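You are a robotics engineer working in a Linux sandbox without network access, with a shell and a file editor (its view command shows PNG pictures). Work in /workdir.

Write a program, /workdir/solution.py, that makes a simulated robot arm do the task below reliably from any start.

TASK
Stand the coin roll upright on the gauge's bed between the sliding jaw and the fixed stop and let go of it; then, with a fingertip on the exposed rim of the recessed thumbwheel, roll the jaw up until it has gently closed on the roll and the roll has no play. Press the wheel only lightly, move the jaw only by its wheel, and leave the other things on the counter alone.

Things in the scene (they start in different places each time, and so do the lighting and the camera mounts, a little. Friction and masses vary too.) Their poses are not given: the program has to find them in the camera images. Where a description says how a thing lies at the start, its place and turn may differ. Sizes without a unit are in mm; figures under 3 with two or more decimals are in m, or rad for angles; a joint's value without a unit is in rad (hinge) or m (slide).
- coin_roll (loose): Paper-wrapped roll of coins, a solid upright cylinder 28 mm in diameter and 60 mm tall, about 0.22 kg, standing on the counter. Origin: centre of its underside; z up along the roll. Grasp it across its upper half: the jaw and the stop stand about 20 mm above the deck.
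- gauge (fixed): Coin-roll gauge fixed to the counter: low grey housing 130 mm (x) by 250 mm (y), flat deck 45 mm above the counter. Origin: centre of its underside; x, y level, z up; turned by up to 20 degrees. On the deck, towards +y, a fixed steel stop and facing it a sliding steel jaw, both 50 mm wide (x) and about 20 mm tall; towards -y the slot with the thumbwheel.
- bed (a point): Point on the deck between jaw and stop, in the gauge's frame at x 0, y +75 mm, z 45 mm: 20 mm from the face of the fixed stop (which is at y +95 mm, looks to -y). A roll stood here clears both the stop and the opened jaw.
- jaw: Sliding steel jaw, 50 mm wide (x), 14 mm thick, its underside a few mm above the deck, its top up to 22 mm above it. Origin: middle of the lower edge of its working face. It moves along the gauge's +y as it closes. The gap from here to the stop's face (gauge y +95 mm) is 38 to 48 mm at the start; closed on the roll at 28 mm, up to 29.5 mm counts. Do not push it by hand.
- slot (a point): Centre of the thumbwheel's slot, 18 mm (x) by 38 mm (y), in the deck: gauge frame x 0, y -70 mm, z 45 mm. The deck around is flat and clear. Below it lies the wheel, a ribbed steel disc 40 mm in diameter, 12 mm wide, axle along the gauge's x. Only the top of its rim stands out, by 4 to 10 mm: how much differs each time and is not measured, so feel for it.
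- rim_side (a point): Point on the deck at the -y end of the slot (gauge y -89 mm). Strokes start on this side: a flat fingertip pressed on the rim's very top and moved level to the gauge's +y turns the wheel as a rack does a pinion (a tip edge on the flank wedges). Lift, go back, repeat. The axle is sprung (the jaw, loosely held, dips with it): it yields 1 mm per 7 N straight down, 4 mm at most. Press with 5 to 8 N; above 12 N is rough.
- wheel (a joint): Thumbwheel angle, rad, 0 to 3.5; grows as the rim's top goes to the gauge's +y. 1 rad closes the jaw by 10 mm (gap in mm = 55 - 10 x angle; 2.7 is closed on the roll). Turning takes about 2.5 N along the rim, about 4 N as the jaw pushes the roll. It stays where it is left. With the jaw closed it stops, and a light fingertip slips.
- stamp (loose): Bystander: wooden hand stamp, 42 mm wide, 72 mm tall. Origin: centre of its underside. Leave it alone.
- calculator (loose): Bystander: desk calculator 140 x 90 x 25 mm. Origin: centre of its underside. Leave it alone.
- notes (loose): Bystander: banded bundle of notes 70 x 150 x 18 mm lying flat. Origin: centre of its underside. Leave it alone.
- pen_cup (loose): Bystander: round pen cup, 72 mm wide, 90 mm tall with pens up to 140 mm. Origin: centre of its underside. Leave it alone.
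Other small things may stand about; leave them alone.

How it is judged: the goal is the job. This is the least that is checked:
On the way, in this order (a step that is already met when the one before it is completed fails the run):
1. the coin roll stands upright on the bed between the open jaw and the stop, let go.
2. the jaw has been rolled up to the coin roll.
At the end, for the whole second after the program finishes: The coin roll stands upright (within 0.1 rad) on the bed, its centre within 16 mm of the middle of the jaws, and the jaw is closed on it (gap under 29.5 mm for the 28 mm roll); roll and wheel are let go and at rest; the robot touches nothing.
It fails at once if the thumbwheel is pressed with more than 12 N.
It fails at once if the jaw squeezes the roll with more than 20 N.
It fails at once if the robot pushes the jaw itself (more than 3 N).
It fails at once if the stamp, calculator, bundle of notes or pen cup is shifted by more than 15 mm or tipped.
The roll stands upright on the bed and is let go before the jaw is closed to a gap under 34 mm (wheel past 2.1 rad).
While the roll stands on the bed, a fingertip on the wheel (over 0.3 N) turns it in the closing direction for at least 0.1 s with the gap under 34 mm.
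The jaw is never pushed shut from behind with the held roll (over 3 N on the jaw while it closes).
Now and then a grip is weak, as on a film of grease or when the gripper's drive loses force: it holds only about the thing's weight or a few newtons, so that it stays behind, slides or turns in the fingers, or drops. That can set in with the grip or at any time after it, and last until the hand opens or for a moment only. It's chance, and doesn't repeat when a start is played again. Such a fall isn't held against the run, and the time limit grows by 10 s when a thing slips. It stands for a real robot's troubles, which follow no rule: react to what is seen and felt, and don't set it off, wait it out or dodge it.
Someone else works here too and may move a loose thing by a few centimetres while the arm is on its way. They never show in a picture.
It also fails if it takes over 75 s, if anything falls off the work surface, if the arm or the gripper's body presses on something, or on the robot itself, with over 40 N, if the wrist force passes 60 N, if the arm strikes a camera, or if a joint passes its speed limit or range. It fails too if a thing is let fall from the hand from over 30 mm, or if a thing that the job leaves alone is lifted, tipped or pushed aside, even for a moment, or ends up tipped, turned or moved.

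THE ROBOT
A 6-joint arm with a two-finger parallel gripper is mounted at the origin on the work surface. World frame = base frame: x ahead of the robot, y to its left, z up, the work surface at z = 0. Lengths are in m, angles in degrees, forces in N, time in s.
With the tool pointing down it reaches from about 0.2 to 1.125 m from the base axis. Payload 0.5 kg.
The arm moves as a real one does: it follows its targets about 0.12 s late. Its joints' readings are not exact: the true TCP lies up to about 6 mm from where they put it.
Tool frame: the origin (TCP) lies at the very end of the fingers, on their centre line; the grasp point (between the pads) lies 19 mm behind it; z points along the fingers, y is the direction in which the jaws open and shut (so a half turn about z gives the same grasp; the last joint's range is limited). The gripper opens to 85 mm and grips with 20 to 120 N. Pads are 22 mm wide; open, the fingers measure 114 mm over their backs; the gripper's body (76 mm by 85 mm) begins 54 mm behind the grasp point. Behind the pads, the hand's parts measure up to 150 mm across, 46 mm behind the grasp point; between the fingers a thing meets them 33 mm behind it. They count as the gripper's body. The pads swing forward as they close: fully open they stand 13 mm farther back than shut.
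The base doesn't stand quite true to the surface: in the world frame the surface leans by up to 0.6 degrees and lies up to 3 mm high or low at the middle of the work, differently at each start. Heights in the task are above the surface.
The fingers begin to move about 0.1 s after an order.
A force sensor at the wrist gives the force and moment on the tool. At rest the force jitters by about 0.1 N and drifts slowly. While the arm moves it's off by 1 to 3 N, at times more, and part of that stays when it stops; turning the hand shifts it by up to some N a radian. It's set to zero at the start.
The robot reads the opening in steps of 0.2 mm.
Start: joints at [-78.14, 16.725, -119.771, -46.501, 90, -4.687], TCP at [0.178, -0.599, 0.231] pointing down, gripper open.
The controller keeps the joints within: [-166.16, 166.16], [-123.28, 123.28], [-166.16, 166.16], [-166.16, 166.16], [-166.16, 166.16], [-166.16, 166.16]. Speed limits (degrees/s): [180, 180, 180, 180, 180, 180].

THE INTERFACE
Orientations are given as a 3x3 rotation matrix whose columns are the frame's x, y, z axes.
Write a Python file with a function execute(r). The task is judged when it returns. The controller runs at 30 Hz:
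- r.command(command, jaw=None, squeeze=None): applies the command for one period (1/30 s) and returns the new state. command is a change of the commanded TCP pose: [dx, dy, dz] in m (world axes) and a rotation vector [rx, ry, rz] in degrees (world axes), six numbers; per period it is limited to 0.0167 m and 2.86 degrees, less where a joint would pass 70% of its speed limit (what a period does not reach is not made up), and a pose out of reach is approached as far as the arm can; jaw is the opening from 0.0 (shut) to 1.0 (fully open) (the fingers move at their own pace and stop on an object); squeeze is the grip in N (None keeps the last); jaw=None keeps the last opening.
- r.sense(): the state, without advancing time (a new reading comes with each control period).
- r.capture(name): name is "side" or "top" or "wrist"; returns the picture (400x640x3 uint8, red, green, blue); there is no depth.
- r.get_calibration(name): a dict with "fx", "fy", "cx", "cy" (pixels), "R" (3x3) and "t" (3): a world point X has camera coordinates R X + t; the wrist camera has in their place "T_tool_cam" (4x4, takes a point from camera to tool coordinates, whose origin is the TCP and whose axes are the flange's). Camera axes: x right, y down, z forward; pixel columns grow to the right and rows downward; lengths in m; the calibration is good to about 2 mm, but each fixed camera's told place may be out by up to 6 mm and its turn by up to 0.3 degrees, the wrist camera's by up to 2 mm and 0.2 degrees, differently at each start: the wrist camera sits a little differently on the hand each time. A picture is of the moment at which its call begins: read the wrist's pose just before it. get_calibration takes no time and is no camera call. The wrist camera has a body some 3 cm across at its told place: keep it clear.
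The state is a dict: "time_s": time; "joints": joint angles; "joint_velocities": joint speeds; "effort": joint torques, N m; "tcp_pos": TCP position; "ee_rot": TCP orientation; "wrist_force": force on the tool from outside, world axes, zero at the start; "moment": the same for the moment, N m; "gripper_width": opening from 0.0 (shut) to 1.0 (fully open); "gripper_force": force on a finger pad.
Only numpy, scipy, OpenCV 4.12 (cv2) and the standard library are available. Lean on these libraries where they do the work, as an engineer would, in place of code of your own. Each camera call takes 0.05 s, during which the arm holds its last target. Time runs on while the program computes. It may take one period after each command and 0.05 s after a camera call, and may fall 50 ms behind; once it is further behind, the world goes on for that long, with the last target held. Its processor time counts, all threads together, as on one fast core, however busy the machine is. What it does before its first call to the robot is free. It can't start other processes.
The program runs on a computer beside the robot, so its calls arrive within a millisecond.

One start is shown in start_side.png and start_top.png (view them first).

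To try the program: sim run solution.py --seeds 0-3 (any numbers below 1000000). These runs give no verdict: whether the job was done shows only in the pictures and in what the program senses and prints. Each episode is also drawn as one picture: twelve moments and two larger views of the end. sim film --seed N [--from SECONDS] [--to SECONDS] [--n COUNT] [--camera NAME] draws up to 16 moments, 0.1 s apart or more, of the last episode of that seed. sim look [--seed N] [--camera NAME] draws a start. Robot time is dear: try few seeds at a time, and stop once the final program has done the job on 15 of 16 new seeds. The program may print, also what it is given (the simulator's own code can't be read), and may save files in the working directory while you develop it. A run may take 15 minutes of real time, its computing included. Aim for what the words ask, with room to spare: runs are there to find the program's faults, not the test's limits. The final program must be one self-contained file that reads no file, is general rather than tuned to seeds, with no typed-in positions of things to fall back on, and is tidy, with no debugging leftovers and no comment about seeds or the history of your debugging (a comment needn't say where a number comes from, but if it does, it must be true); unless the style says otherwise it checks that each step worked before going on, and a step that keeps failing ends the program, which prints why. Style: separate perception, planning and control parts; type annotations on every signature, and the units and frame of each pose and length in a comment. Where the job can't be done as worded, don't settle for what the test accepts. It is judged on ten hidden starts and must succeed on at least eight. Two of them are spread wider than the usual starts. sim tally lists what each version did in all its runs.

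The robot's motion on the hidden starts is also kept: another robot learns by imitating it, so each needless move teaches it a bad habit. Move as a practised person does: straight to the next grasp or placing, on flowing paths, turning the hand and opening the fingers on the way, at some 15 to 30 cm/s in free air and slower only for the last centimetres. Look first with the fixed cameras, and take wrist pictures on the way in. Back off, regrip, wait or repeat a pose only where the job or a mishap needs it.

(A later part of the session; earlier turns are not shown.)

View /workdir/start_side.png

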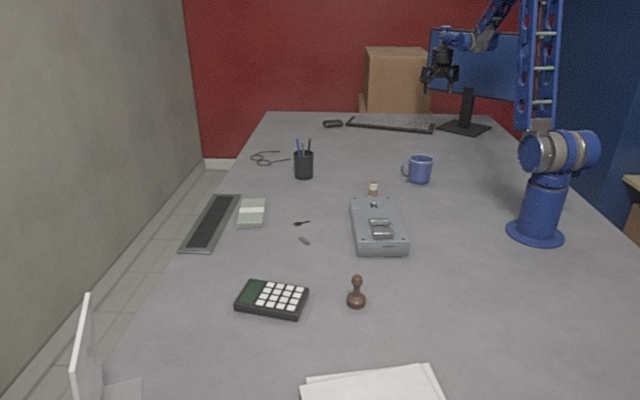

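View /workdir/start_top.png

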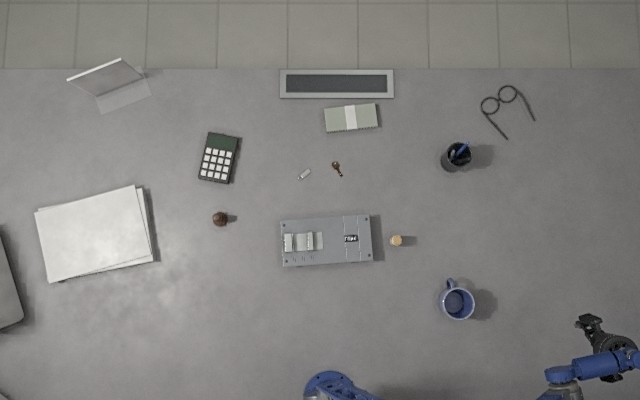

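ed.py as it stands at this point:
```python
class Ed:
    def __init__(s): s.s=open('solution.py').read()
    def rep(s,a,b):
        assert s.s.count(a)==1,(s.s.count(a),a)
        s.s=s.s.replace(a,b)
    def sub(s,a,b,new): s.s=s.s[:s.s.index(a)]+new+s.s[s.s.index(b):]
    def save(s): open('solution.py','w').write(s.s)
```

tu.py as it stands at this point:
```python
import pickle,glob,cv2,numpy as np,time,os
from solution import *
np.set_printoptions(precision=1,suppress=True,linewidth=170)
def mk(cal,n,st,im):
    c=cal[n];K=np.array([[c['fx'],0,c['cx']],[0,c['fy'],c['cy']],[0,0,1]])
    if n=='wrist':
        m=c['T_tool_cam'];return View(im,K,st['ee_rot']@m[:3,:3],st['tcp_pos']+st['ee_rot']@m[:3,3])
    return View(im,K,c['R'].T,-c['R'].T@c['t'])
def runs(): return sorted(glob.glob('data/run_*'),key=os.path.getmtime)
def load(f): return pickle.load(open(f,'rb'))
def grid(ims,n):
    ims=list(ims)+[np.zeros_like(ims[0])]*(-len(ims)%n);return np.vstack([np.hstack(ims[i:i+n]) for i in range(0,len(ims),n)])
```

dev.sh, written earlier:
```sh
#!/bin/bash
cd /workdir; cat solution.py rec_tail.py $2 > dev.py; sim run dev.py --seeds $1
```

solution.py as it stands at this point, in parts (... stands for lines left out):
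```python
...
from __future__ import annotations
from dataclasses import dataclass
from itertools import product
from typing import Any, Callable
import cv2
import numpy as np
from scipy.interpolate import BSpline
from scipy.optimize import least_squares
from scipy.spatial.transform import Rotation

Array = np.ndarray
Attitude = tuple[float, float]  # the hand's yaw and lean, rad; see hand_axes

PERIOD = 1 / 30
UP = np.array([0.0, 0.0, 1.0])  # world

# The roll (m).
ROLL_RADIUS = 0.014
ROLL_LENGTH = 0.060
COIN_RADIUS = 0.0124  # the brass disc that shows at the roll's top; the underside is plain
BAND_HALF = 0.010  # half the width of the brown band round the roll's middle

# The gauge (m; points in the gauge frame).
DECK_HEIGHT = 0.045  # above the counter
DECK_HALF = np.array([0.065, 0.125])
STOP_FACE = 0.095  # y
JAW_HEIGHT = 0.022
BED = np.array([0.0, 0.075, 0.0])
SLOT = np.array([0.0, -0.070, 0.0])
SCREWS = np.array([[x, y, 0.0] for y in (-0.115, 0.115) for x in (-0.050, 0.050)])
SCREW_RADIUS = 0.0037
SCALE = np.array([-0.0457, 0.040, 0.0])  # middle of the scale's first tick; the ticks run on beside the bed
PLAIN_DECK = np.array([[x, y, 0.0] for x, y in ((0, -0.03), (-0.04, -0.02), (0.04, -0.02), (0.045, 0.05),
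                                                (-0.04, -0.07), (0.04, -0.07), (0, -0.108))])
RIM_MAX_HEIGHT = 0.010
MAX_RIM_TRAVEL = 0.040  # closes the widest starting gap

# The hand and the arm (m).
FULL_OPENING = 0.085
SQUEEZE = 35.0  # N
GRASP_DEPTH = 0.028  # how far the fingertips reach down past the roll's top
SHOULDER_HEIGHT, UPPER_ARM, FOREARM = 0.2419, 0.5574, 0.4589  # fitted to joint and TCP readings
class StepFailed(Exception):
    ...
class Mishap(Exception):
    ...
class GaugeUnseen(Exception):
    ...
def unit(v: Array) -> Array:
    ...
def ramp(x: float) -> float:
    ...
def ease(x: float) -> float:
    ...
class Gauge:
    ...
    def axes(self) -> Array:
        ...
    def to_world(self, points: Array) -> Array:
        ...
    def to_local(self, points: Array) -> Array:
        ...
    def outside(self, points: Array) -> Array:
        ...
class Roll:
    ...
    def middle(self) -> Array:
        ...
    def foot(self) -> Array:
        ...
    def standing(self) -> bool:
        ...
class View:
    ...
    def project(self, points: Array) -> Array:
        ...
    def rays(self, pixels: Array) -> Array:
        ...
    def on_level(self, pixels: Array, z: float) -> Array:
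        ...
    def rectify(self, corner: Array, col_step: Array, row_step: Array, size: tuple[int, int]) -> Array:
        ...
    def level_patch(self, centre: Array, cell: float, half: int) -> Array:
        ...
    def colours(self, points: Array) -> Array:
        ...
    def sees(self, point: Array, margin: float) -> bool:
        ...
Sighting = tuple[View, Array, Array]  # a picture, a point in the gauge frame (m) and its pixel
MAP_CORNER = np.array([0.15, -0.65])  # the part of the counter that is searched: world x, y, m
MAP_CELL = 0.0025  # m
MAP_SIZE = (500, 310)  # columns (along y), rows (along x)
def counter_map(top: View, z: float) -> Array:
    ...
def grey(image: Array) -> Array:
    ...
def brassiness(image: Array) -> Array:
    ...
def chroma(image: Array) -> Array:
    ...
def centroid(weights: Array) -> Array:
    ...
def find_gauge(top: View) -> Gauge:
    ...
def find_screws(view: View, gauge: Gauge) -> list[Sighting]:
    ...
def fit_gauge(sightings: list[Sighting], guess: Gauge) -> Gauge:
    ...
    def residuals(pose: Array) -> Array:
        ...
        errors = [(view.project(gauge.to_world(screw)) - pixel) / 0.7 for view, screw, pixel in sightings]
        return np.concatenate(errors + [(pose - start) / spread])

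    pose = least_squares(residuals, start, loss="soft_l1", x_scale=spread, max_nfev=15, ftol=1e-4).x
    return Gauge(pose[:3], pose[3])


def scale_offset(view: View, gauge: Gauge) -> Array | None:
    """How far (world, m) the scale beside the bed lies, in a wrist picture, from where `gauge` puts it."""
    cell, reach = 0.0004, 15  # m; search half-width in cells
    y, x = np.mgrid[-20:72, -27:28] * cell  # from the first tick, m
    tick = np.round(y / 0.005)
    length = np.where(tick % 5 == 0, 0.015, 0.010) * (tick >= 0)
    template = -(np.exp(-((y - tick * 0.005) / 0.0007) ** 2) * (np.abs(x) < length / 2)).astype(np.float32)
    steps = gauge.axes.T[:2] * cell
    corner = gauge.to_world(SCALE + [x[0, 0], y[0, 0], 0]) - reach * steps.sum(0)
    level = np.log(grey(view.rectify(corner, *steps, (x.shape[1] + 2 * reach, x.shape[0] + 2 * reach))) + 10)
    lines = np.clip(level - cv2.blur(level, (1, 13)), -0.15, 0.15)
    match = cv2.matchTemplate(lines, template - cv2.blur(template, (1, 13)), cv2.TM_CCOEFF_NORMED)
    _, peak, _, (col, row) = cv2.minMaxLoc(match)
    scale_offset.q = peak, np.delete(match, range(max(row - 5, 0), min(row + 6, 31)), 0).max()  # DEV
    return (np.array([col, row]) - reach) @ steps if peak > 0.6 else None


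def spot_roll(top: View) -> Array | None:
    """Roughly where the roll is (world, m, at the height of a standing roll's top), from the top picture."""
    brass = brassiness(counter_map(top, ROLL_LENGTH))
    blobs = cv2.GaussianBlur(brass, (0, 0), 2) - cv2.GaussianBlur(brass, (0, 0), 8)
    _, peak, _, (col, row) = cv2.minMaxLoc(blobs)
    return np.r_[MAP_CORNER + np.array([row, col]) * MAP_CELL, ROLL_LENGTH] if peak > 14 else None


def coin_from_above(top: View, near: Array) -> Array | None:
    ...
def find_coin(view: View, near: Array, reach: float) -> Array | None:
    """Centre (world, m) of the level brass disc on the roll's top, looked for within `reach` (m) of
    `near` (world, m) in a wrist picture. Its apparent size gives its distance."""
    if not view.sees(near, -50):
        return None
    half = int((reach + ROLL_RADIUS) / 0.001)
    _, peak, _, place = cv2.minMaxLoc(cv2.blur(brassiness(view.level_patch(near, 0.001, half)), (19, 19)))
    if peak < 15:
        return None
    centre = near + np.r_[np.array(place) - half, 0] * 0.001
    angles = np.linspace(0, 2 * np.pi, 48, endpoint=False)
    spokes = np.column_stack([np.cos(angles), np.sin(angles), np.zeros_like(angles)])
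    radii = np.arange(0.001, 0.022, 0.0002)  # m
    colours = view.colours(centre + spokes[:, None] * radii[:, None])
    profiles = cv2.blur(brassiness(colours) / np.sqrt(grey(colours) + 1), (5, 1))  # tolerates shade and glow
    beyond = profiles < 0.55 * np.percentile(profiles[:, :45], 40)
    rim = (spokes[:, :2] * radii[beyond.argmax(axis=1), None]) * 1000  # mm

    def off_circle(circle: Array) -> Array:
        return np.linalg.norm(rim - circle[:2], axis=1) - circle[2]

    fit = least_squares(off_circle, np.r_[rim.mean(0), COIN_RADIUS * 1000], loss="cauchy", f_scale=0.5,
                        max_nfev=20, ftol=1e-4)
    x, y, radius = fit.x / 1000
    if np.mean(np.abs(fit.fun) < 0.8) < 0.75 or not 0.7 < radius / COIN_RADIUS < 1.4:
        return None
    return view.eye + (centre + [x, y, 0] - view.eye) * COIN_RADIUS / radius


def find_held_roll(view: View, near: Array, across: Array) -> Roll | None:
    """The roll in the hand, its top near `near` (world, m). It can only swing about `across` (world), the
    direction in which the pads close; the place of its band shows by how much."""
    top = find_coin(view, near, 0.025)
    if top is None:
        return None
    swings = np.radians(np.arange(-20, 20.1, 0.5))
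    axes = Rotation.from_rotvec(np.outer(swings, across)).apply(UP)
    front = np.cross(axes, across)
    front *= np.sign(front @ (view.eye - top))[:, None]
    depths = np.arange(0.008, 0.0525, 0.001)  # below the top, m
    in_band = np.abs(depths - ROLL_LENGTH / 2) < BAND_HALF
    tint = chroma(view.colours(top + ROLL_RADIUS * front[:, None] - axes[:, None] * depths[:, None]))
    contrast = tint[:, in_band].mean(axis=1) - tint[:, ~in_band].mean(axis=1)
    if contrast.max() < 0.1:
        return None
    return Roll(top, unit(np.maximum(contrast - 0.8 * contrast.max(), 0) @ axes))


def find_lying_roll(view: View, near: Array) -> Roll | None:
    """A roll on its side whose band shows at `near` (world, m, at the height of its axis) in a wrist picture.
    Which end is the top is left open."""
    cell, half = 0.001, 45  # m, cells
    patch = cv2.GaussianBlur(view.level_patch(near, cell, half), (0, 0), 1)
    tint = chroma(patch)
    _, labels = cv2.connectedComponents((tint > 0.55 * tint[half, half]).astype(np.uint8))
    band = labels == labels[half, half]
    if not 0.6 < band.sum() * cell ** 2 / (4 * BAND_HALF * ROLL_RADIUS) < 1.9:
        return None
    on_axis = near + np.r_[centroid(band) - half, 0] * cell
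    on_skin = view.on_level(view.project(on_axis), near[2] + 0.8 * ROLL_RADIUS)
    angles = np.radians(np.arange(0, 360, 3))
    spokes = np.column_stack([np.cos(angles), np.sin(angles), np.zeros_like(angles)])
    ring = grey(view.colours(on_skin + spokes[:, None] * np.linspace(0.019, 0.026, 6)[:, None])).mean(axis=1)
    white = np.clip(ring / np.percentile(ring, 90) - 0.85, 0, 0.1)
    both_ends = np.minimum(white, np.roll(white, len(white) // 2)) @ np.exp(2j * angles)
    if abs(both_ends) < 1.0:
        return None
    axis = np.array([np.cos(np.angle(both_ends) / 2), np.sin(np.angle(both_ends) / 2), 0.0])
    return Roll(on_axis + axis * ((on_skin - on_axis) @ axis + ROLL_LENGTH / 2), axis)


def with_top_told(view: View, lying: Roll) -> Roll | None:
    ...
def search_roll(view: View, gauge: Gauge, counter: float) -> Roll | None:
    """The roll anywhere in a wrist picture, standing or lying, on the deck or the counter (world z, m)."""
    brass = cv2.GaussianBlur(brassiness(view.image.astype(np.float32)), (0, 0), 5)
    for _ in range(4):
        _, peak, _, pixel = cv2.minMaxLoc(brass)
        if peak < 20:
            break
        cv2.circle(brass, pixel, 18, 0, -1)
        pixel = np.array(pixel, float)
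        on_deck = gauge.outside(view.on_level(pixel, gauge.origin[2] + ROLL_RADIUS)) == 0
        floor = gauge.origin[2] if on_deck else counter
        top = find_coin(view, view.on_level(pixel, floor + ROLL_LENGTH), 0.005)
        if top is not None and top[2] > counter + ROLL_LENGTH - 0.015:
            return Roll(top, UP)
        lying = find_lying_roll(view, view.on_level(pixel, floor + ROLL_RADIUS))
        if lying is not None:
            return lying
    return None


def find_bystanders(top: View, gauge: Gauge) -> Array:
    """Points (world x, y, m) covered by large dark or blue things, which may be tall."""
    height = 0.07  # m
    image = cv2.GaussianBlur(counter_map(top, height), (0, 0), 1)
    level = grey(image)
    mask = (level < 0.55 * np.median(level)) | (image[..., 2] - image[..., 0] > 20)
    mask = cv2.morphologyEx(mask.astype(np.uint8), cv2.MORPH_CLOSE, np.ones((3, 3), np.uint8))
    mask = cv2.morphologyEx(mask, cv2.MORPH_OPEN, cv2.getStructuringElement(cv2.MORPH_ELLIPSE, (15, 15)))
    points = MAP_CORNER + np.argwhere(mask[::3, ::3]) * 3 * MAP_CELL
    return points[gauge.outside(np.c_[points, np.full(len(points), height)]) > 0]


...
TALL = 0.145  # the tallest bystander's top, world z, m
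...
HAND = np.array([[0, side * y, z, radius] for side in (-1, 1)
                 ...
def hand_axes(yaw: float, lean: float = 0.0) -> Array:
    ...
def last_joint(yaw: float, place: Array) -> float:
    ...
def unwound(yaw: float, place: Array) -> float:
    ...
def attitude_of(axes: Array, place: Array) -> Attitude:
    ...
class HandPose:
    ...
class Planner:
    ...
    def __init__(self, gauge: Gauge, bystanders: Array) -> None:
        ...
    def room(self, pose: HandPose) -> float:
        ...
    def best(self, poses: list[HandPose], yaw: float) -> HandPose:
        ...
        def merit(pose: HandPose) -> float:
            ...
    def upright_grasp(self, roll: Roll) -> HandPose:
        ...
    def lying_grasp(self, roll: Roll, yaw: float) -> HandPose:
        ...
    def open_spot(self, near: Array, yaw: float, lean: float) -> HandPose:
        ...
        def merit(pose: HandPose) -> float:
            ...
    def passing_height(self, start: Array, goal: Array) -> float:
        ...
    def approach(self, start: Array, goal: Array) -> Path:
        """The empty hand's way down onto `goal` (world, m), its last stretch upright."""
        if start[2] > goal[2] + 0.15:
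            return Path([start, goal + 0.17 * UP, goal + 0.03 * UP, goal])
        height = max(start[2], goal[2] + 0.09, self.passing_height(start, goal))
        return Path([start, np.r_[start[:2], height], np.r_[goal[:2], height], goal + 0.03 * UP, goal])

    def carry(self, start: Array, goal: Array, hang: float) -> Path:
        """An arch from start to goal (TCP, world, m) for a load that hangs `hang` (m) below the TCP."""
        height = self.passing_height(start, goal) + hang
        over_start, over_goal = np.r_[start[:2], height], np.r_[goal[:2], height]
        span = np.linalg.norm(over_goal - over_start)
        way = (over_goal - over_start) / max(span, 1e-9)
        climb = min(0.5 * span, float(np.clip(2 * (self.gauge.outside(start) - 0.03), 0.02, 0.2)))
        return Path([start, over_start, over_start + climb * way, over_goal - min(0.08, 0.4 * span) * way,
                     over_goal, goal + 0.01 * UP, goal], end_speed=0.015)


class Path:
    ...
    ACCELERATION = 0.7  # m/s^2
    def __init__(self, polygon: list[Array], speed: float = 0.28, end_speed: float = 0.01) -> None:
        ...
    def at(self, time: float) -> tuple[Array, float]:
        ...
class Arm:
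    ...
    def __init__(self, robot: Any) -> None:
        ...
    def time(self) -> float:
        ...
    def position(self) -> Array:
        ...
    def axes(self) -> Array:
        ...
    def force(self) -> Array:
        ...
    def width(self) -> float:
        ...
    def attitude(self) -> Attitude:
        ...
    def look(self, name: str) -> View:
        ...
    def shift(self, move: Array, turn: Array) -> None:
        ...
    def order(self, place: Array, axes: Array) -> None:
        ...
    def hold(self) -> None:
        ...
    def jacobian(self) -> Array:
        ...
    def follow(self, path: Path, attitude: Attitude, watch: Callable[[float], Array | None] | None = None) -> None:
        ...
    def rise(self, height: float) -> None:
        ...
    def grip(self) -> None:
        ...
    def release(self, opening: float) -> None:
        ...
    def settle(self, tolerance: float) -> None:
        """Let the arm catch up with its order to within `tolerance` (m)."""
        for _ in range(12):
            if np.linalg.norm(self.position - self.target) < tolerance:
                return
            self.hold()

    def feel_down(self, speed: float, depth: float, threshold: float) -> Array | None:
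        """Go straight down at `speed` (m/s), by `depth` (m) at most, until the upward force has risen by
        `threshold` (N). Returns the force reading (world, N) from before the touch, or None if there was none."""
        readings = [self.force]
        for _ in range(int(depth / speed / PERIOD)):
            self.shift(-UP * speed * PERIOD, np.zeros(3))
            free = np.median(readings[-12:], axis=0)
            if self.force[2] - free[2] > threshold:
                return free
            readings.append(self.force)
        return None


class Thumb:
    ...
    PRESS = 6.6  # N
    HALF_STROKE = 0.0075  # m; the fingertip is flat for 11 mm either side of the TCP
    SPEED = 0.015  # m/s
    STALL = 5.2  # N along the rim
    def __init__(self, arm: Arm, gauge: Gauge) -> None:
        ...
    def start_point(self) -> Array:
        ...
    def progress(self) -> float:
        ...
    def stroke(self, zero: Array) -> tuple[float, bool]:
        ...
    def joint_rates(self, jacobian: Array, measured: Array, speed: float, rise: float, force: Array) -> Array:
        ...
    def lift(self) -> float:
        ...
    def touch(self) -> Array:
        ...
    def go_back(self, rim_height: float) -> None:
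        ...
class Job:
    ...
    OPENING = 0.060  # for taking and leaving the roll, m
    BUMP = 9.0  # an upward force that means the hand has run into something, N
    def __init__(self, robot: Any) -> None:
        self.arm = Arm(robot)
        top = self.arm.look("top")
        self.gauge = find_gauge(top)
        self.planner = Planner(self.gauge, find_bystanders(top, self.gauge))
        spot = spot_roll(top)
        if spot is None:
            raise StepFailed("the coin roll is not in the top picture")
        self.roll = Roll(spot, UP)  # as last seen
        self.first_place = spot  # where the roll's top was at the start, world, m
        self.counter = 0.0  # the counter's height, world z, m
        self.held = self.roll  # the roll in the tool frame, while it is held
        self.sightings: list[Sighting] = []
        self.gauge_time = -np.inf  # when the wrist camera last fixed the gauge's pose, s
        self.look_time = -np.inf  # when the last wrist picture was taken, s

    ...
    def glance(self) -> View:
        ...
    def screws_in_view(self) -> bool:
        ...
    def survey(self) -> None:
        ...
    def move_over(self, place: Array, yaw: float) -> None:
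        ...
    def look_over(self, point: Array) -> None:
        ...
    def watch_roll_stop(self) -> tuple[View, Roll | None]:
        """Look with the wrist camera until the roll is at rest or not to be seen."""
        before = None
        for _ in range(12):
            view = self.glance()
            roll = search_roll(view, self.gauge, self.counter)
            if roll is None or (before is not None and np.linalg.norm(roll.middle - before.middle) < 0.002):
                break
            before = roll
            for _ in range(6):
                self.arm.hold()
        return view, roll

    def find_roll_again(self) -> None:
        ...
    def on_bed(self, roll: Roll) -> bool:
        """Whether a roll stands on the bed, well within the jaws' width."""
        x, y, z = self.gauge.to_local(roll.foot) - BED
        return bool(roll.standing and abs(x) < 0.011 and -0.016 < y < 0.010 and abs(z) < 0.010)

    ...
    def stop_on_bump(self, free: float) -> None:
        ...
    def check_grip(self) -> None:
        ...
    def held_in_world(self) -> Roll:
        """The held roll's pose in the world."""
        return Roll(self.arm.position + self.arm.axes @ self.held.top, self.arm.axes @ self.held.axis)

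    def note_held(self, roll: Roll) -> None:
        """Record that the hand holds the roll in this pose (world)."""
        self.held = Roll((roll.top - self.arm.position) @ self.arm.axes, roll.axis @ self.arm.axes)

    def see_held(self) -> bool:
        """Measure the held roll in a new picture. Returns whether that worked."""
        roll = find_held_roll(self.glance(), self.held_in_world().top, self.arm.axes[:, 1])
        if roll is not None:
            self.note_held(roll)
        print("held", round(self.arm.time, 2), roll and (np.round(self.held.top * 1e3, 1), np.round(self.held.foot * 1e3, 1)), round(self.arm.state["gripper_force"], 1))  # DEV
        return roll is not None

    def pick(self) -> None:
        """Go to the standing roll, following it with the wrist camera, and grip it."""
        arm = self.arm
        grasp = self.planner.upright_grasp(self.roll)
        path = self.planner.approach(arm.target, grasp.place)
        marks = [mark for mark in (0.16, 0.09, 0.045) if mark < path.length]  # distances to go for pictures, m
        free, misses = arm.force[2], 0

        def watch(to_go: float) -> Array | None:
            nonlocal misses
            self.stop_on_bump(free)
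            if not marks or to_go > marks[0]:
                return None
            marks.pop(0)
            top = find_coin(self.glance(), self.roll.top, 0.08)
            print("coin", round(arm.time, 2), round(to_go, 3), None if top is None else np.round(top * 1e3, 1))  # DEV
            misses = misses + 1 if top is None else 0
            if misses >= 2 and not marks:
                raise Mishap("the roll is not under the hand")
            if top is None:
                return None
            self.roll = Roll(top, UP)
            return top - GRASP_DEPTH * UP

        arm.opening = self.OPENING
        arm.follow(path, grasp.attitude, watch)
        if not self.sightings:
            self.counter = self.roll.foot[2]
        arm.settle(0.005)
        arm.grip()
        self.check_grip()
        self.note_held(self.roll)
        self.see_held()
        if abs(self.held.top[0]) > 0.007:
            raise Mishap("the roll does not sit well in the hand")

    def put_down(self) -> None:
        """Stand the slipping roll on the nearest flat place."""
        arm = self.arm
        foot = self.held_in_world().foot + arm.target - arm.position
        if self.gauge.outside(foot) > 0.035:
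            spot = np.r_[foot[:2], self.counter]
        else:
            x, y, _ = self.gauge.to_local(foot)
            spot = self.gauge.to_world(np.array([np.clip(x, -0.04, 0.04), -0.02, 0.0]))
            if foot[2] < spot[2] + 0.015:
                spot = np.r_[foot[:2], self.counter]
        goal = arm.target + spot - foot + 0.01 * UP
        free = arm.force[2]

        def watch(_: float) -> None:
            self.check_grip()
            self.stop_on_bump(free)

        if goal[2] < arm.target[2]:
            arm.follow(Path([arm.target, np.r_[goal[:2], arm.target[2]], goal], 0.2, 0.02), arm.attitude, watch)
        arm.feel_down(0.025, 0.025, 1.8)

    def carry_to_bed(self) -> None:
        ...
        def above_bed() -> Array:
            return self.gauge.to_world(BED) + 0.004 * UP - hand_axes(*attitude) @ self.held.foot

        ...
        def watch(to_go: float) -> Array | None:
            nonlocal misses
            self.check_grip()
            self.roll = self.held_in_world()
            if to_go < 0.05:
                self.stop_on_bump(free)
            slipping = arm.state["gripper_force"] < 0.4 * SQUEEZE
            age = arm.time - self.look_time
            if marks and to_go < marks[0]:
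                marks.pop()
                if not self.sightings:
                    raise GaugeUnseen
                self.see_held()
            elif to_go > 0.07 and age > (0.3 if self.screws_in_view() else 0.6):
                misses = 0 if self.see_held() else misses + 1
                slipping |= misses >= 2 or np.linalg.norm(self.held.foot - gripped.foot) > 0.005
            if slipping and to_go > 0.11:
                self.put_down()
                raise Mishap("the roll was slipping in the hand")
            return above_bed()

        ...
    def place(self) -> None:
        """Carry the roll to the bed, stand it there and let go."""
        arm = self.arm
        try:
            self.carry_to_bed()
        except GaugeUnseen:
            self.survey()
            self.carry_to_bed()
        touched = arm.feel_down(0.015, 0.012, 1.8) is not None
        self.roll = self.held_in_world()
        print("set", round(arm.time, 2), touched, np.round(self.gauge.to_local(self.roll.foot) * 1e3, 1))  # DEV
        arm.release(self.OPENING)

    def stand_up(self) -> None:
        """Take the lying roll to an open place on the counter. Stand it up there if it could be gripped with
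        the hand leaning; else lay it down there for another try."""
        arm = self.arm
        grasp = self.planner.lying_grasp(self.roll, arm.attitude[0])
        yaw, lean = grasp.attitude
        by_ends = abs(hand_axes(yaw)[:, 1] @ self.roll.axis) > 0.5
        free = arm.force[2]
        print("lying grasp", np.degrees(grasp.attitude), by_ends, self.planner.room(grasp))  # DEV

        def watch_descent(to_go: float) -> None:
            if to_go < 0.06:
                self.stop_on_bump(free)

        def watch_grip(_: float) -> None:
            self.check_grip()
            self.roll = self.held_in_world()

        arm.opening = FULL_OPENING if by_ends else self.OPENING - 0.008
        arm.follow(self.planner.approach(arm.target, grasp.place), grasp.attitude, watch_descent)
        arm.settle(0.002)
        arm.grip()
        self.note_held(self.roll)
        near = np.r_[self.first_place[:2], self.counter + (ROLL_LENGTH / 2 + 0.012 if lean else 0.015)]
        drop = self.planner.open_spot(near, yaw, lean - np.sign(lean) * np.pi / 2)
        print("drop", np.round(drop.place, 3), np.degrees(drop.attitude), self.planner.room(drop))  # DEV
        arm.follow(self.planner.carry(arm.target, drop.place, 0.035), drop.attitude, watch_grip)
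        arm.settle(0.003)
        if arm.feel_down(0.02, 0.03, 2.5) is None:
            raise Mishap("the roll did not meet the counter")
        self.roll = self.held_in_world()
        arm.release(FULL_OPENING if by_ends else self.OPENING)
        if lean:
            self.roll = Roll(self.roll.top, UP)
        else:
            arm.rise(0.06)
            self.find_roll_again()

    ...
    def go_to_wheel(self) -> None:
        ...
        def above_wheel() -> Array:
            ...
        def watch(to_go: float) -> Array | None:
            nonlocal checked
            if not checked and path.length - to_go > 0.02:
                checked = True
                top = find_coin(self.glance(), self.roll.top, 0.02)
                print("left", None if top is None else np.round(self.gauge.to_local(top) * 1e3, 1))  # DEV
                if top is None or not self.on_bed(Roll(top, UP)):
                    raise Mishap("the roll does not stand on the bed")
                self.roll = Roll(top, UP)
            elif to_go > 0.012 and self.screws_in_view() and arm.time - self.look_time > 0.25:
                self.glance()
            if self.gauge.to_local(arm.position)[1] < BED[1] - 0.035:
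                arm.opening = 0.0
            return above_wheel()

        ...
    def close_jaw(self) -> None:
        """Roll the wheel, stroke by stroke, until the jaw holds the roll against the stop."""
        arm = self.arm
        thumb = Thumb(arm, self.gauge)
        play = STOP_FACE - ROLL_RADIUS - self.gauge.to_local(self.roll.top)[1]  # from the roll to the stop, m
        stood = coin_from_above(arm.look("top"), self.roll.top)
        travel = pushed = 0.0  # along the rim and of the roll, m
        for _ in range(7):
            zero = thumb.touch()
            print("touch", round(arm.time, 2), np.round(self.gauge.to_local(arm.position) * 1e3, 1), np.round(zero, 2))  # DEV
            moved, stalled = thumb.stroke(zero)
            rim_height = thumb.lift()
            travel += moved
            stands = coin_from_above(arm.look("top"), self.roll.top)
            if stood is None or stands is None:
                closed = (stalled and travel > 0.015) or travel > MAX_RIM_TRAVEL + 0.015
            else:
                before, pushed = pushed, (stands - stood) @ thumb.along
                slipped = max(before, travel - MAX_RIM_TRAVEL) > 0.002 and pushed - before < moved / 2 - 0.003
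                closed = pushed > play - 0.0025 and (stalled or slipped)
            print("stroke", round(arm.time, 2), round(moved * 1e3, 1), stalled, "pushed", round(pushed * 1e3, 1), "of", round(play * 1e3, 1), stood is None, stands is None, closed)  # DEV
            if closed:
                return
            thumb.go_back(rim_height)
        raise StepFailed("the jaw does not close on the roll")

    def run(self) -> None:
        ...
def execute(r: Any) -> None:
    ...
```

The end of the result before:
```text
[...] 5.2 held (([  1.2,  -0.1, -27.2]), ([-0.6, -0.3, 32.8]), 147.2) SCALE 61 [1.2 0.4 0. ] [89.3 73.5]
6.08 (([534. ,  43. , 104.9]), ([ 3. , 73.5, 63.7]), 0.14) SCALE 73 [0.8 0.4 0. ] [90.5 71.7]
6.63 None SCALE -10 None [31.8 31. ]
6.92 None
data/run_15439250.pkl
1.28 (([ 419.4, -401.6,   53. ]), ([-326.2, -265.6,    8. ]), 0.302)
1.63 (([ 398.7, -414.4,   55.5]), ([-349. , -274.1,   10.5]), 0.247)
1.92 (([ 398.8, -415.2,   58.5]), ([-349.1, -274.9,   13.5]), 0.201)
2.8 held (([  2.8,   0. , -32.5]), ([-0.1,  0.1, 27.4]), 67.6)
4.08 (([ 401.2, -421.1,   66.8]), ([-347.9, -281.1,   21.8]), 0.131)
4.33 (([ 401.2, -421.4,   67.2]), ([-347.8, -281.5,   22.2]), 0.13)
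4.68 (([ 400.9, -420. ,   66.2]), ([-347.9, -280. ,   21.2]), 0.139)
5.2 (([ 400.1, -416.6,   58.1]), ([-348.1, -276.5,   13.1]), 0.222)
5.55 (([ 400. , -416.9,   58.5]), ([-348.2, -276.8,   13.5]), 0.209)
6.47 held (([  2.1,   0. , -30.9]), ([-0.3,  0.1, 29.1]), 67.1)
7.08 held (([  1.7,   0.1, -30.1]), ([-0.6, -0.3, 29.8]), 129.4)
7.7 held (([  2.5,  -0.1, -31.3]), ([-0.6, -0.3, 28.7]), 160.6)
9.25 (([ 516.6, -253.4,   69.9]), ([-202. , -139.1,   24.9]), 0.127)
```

```bash
cd /workdir; python3 - <<'E'
from ed import Ed
e=Ed()
fn=e.s[e.s.index("def scale_offset"):e.s.index("def spot_roll(")]
open('tu.py','a').write("SCALE=np.array([-.0445,.04,0])\n"+fn)
e.rep(fn,"")
e.rep("SCALE = np.array([-0.0457, 0.040, 0.0])  # middle of the scale's first tick; the ticks run on beside the bed\n","")
e.rep("COIN_RADIUS = 0.0124","COIN_RADIUS = 0.0125")
e.rep('''    return view.eye + (centre + [x, y, 0] - view.eye) * COIN_RADIUS / radius
''','''    sight = centre + [x, y, 0] - view.eye
    radius += 0.3 * np.linalg.norm(sight) / view.intrinsics[0, 0]  # the edge is found about 0.3 px too far in
    return view.eye + sight * COIN_RADIUS / radius
''')
e.rep('''across: Array) -> Roll | None:
    """The roll in the hand, its top near `near` (world, m). It can only swing about `across` (world), the
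    direction in which the pads close; the place of its band shows by how much."""''','''across: Array, stretch: float) -> Roll | None:
    """The roll in the hand, its top near `near` (world, m), with the coin's apparent distance multiplied by
    `stretch`. It can only swing about `across` (world), the direction in which the pads close; the place of
    its band shows by how much."""''')
e.rep('''    swings = np''','''    top = view.eye + (top - view.eye) * stretch
    swings = np''')
e.rep('''def find_lying_roll(''','''def coin_stretch(view: View, near: Array, across: Array) -> float:
    """The `stretch` for find_held_roll, from a picture in which the held roll is known to be upright. Glare and
    shade change the coin's apparent size, which moves the top along its line of sight but hardly the foot."""
    roll = find_held_roll(view, near, across, 1.0)
    if roll is None:
        return 1.0
    level = np.cross(across, UP)
    return float(np.clip(((roll.foot - view.eye) @ level) / ((roll.top - view.eye) @ level), 0.92, 1.08))


def find_lying_roll(''')
e.rep("top[2] > counter + ROLL_LENGTH - 0.015","top[2] > floor + 0.6 * ROLL_LENGTH")
e.rep("level < 0.55 * np","level < 0.6 * np")
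e.rep("if peak > 14 else None","if peak > 19 else None")
e.rep('''def see_held(self) -> bool:
        """Measure the held roll in a new picture. Returns whether that worked."""
        roll = find_held_roll(self.glance(), self.held_in_world().top, self.arm.axes[:, 1])''','''def see_held(self, view: View) -> bool:
        """Measure the held roll in a picture just taken. Returns whether that worked."""
        roll = find_held_roll(view, self.held_in_world().top, self.arm.axes[:, 1], self.stretch)''')
e.rep('''        self.see_held()
        if abs''','''        view = self.glance()
        self.stretch = coin_stretch(view, self.roll.top, arm.axes[:, 1])
        self.see_held(view)
        if abs''')
e.s=e.s.replace("see_held()","see_held(self.glance())")
e.rep('''        self.sightings: list''','''        self.stretch = 1.0  # see coin_stretch
        self.sightings: list''')
e.rep("+ 0.004 * UP - hand_axes","+ 0.006 * UP - hand_axes")
e.rep("goal + 0.01 * UP, goal], end_speed=0.015)","goal + 0.01 * UP, goal])")
e.rep('''    def feel_down(''','''    def set_down(self, depth: float) -> bool:
        """Lower the held thing by `depth` (m) at most until it rests. Returns whether it does."""
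        speed = 0.015  # m/s
        rests = self.feel_down(speed, depth, 2.0) is not None
        self.shift(UP * speed * LAG, np.zeros(3))  # takes back the part of the order not yet carried out
        return rests

    def feel_down(''')
e.rep("PERIOD = 1 / 30\n","PERIOD = 1 / 30  # s\nLAG = 0.12  # of the arm behind its order, s\n")
e.rep("arm.feel_down(0.025, 0.025, 1.8)","arm.set_down(0.025)")
e.rep("spot - foot + 0.01 * UP","spot - foot + 0.008 * UP")
e.rep("goal], 0.2, 0.02)","goal], 0.2)")
e.rep("touched = arm.feel_down(0.015, 0.012, 1.8) is not None","touched = arm.set_down(0.016)")
e.rep("if arm.feel_down(0.02, 0.03, 2.5) is None:","if not arm.set_down(0.03):")
e.rep('''        readings = [self.force]
        for _ in range(int(depth / speed / PERIOD)):
            self.shift(-UP * speed * PERIOD, np.zeros(3))
            free = np.median(readings[-12:], axis=0)
            if self.force[2] - free[2] > threshold:
                return free''','''        readings = [self.force]
        for _ in range(int(depth / speed / PERIOD)):
            self.shift(-UP * speed * PERIOD, np.zeros(3))
            free = np.median(readings[-12:], axis=0)
            doubt = 2.0 * ramp(1 - len(readings) / 6)  # N; the reading is unsteady just after a fast move
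            if self.force[2] - free[2] > threshold + doubt:
                return free''')
e.rep('''            if foot[2] < spot[2] + 0.015:
                spot = np.r_[foot[:2], self.counter]
''','''            if foot[2] < spot[2] + 0.015:
                spot = np.r_[foot[:2], self.counter if self.gauge.outside(foot) > 0 else spot[2]]
''')
e.rep('''        if start[2] > goal[2] + 0.15:
''','''        if np.linalg.norm((goal - start)[:2]) < 0.008:
            return Path([start, (start + goal) / 2, goal])
        if start[2] > goal[2] + 0.15:
''')
e.rep('''                top = find_coin(self.glance(), self.roll.top, 0.02)
''','''                view = self.glance()
                top = find_coin(view, self.roll.top, 0.02)
''')
e.rep('''                self.roll = Roll(top, UP)
            elif''','''                self.roll = Roll(view.on_level(view.project(top), self.gauge.origin[2] + ROLL_LENGTH), UP)
            elif''')
e.rep("abs(z) < 0.010)","abs(z) < 0.012)")
e.sub("        travel = pushed = 0.0","            print(\"touch\"",'''        travel = pushed = 0.0  # along the rim and of the roll, m
        stalls = 0
        for _ in range(7):
            zero = thumb.touch()
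''')
e.sub("            stands = coin_from","            print(\"stroke\"",'''            stalls = stalls + 1 if stalled else 0
            stands = coin_from_above(arm.look("top"), self.roll.top)
            if stood is None or stands is None:
                closed = (stalled and travel > 0.015) or travel > MAX_RIM_TRAVEL + 0.015
            else:
                before, pushed = pushed, (stands - stood) @ thumb.along
                slipped = (before > 0.0015 or travel > MAX_RIM_TRAVEL + 0.01) and pushed - before < moved / 2 - 0.003
                closed = (stalled or slipped) and pushed > play - 0.0025 * max(stalls, 1)
''')
e.save()
E
cat > summ.py <<'E'
from tu import *
import sys
for f in runs()[-int(sys.argv[1]):]:
    cal,pics,log=load(f);g=find_gauge(mk(cal,*pics[0]));S=[];sc=[]
    for n,st,im in pics:
        if n!='wrist':continue
        v=mk(cal,n,st,im);s=find_screws(v,g)
        if len(s)>1:S+=s;g=fit_gauge(S[-7:],g)
        if S and g.to_local(st['tcp_pos'])[1]>.05:
            o=scale_offset(v,g);sc.append(None if o is None else round(float((o@g.axes)[1])*1e3,1))
    F=np.array([l[2]['wrist_force'] for l in log])@g.axes;w=np.array([l[2]['gripper_width'] for l in log]);p=g.to_local(np.array([l[2]['tcp_pos'] for l in log]));q=np.array([l[2]['joints'] for l in log])
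    m=(w<.05)&(abs(p[:,1]+.07)<.015)&(p[:,2]<.014);vy=np.gradient(p[:,1])*30;r=m&(vy>.008)&(F[:,2]>3)&(np.roll(F[:,2],-2)>3)
    if not r.any():print(f,'no wheel');continue
    print(f[9:-4],'press max %.1f roll min %.1f in5-8 %.2f | Ft p90 %.1f max %.1f Fx %.1f | other max %.1f | J6 %.0f'%(F[m,2].max(),F[r,2].min(),np.mean((F[r,2]>5)&(F[r,2]<8)),np.percentile(-F[r,1],80),-F[m,1].min(),abs(F[m,0]).max(),np.linalg.norm(F[~m],axis=1).max(),abs(q[:,5]).max()),'scale',sc)
E
./dev.sh 5,9,10,11 | grep -v "^ *gauge"; python3 summ.py 4
```

```text
seed 5: ran (18.0 s)
  peaks (forces smoothed over 0.04 s; joint_speed as a share of its limit): {'wrist_N': 9.58, 'joint_speed': 0.27}
  printed:
    coin 1.58 0.153 [ 476.6 -325.3   53.2]
    coin 1.97 0.087 [ 476.5 -325.8   54.2]
    coin 2.18 0.045 [ 476.3 -326.1   55.1]
    held 3.1 (array([ -0.1,   0.1, -26.1]), array([-0.7,  0.2, 33.9])) 34.1
    held 3.72 (array([ -0.9,   0.1, -24.9]), array([-0.9, -0.3, 35.1])) 34.5
    held 4.33 (array([ -0.5,   0.1, -25.5]), array([-0.8, -0.5, 34.5])) 34.5
    held 4.65 (array([  0.1,   0. , -26.4]), array([-0.3, -0.6, 33.6])) 34.5
    held 5.2 (array([  0.7,   0. , -27.2]), array([-0.2, -0.2, 32.7])) 34.5
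    set 6.02 True [ 1.3 74.   3.3]
    left [ 0.9 72.6 64.7]
    touch 8.78 [  0.3 -78.4   6.3] [0.47 0.06 0.03]
    stroke 10.62 15.1 False pushed -0.1 of 5.5 False False False
    touch 11.83 [  0.3 -78.3   6.2] [0.18 0.01 0.2 ]
    stroke 13.67 15.2 False pushed 2.5 of 5.5 False False False
    touch 14.88 [  0.3 -78.3   6.1] [ 0.29 -0.12  0.13]
    stroke 16.18 7.0 True pushed 5.4 of 5.5 False False True
    The jaw is closed on the roll.
    /workdir/data/run_15590861.pkl
seed 9: ran (22.48 s)
  peaks (forces smoothed over 0.04 s; joint_speed as a share of its limit): {'wrist_N': 9.0, 'joint_speed': 0.18}; upsets: ['coin_roll was moved 22 mm at 1.4 s']
  printed:
    coin 1.28 0.151 [ 419.2 -403.3   57.4]
    coin 1.63 0.089 [ 399.2 -415.2   58.1]
    coin 1.92 0.04 [ 399.  -415.6   59.7]
    held 2.8 (array([  0.7,   0.2, -29.8]), array([-0.3,  0.3, 30.2])) 34.0
    held 3.42 (array([  0.3,   0.3, -29.2]), array([-0.1, -0. , 30.8])) 34.5
    held 4.03 None 34.5
    held 4.62 None 34.5
    At 6.0 s the roll was slipping in the hand; looking for the roll.
    search 6.62 (array([ 648.5, -114.5,   79.1]), array([0., 0., 1.]))
    held 7.47 None 34.5
    held 7.78 None 34.5
    held 8.1 (array([ -0. ,  -0. , -27.2]), array([-2.9,  0.2, 32.8])) 34.5
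    held 8.68 (array([  0.5,  -0.1, -28.2]), array([-2.6,  0.2, 31.7])) 34.5
    set 9.17 True [ 1.5 73.8  7.6]
    left [ 1.7 72.4 65.9]
    touch 11.87 [  0.4 -78.3   7. ] [-0.26 -0.34 -0.04]
    stroke 14.03 14.9 False pushed 0.0 of 4.1 False False False
    touch 15.28 [ -0.3 -78.4   7. ] [ 0.07 -0.02  0.06]
    stroke 17.35 15.2 False pushed 2.5 of 4.1 False False False
    touch 18.6 [ -0.3 -78.4   7. ] [-0.31 -0.23  0.1 ]
    stroke 20.67 13.0 True pushed 5.5 of 4.1 False False True
    The jaw is closed on the roll.
    /workdir/data/run_15600231.pkl
seed 10: ran (17.75 s)
  peaks (forces smoothed over 0.04 s; joint_speed as a share of its limit): {'wrist_N': 8.38, 'joint_speed': 0.29}
  printed:
    coin 1.48 0.153 [ 461.7 -349.2   58.5]
    coin 1.87 0.086 [ 461.8 -350.2   60.1]
    coin 2.08 0.043 [ 461.7 -350.3   60.4]
    held 3.03 (array([ -0.5,  -1.7, -25.6]), array([-0.7, -1.6, 34.4])) 34.1
    held 3.65 (array([ -0.5,  -1.7, -25.6]), array([-0.6, -2.1, 34.4])) 34.6
    held 4.27 (array([ -0.2,  -1.7, -26. ]), array([-0.3, -2.4, 34. ])) 34.6
    held 4.62 (array([ -0.4,  -1.7, -25.6]), array([-0.8, -2.3, 34.4])) 34.6
    held 4.93 (array([ -0.3,  -1.7, -25.8]), array([-0.5, -1.9, 34.2])) 34.6
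    held 5.48 (array([ -0.5,  -1.7, -25.6]), array([-0.3, -1.8, 34.4])) 34.6
    set 6.4 True [ 1.4 74.6  1.9]
    left [ 1.1 75.4 61.4]
    touch 8.93 [  0.4 -78.2   8.1] [-0.23  0.09  0.09]
    stroke 10.77 15.0 False pushed -0.1 of 4.6 False False False
    touch 11.98 [  0.7 -78.2   8.1] [-0.04  0.04 -0.01]
    stroke 13.82 15.2 False pushed 4.7 of 4.6 False False False
    touch 15.03 [  0.6 -78.3   8.1] [ 0.06  0.26 -0.39]
    stroke 15.93 0.9 True pushed 4.7 of 4.6 False False True
    The jaw is closed on the roll.
    /workdir/data/run_15592490.pkl
seed 11: ran (17.83 s)
  peaks (forces smoothed over 0.04 s; joint_speed as a share of its limit): {'wrist_N': 10.56, 'joint_speed': 0.31}
  printed:
    coin 1.45 0.155 [ 498.7 -388.4   39.7]
    coin 1.83 0.087 [ 494.1 -394.1   48.9]
    coin 2.05 0.044 [ 493.3 -394.6   49.8]
    held 2.9 (array([  2. ,   0.1, -33.4]), array([ 1.9,  0.2, 26.6])) 34.2
    held 3.52 (array([  2. ,   0.1, -33.5]), array([ 1.9, -0.2, 26.5])) 34.5
    held 4.13 (array([  1.8,   0.1, -33.3]), array([ 1.7, -0.4, 26.7])) 34.5
    held 4.75 (array([  1.5,   0.1, -32.9]), array([ 1.7, -0.4, 27.1])) 34.5
    held 5.07 (array([  1.7,   0.1, -33.1]), array([ 1.8, -0.4, 26.9])) 34.5
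    held 5.38 (array([  1.7,   0.1, -33.1]), array([ 1.9,  0.1, 26.9])) 34.5
    held 5.83 (array([  1.5,   0.2, -32.9]), array([ 1.6,  0.2, 27.1])) 34.5
    set 6.85 True [ 1.1 74.8  0.8]
    left [ 0.7 76.2 59.9]
    touch 9.88 [  0.5 -78.2   4.4] [-0.19  0.05  0.16]
    stroke 11.65 14.8 False pushed -0.1 of 4.9 False False False
    touch 12.87 [  0.6 -78.1   4.3] [-0.11 -0.11  0.01]
    stroke 14.1 6.1 True pushed 2.2 of 4.9 False False False
    touch 15.22 [  0.6 -78.2   4.3] [-0.17  0.11  0.24]
    stroke 16.02 0.3 True pushed 2.1 of 4.9 False False True
    The jaw is closed on the roll.
    /workdir/data/run_15596506.pkl
seed 5 drawn, picture: /workdir/pics/film_15_5.png
seed 9 drawn, picture: /workdir/pics/film_15_9.png
seed 10 drawn, picture: /workdir/pics/film_15_10.png
seed 11 drawn, picture: /workdir/pics/film_15_11.png
4 run
15590861 press max 8.3 roll min 5.2 in5-8 0.97 | Ft p90 3.4 max 7.0 Fx 5.7 | other max 9.4 | J6 99 scale [0.4, 0.4]
15592490 press max 7.4 roll min 5.0 in5-8 1.00 | Ft p90 3.0 max 6.5 Fx 3.6 | other max 8.5 | J6 109 scale [0.4, -0.0]
15596506 press max 7.9 roll min 4.9 in5-8 0.97 | Ft p90 3.1 max 8.1 Fx 4.1 | other max 7.0 | J6 124 scale [-1.6, -2.8]
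15600231 press max 8.7 roll min 4.9 in5-8 0.82 | Ft p90 4.0 max 6.2 Fx 5.6 | other max 13.0 | J6 73 scale [0.4, 0.0]
```

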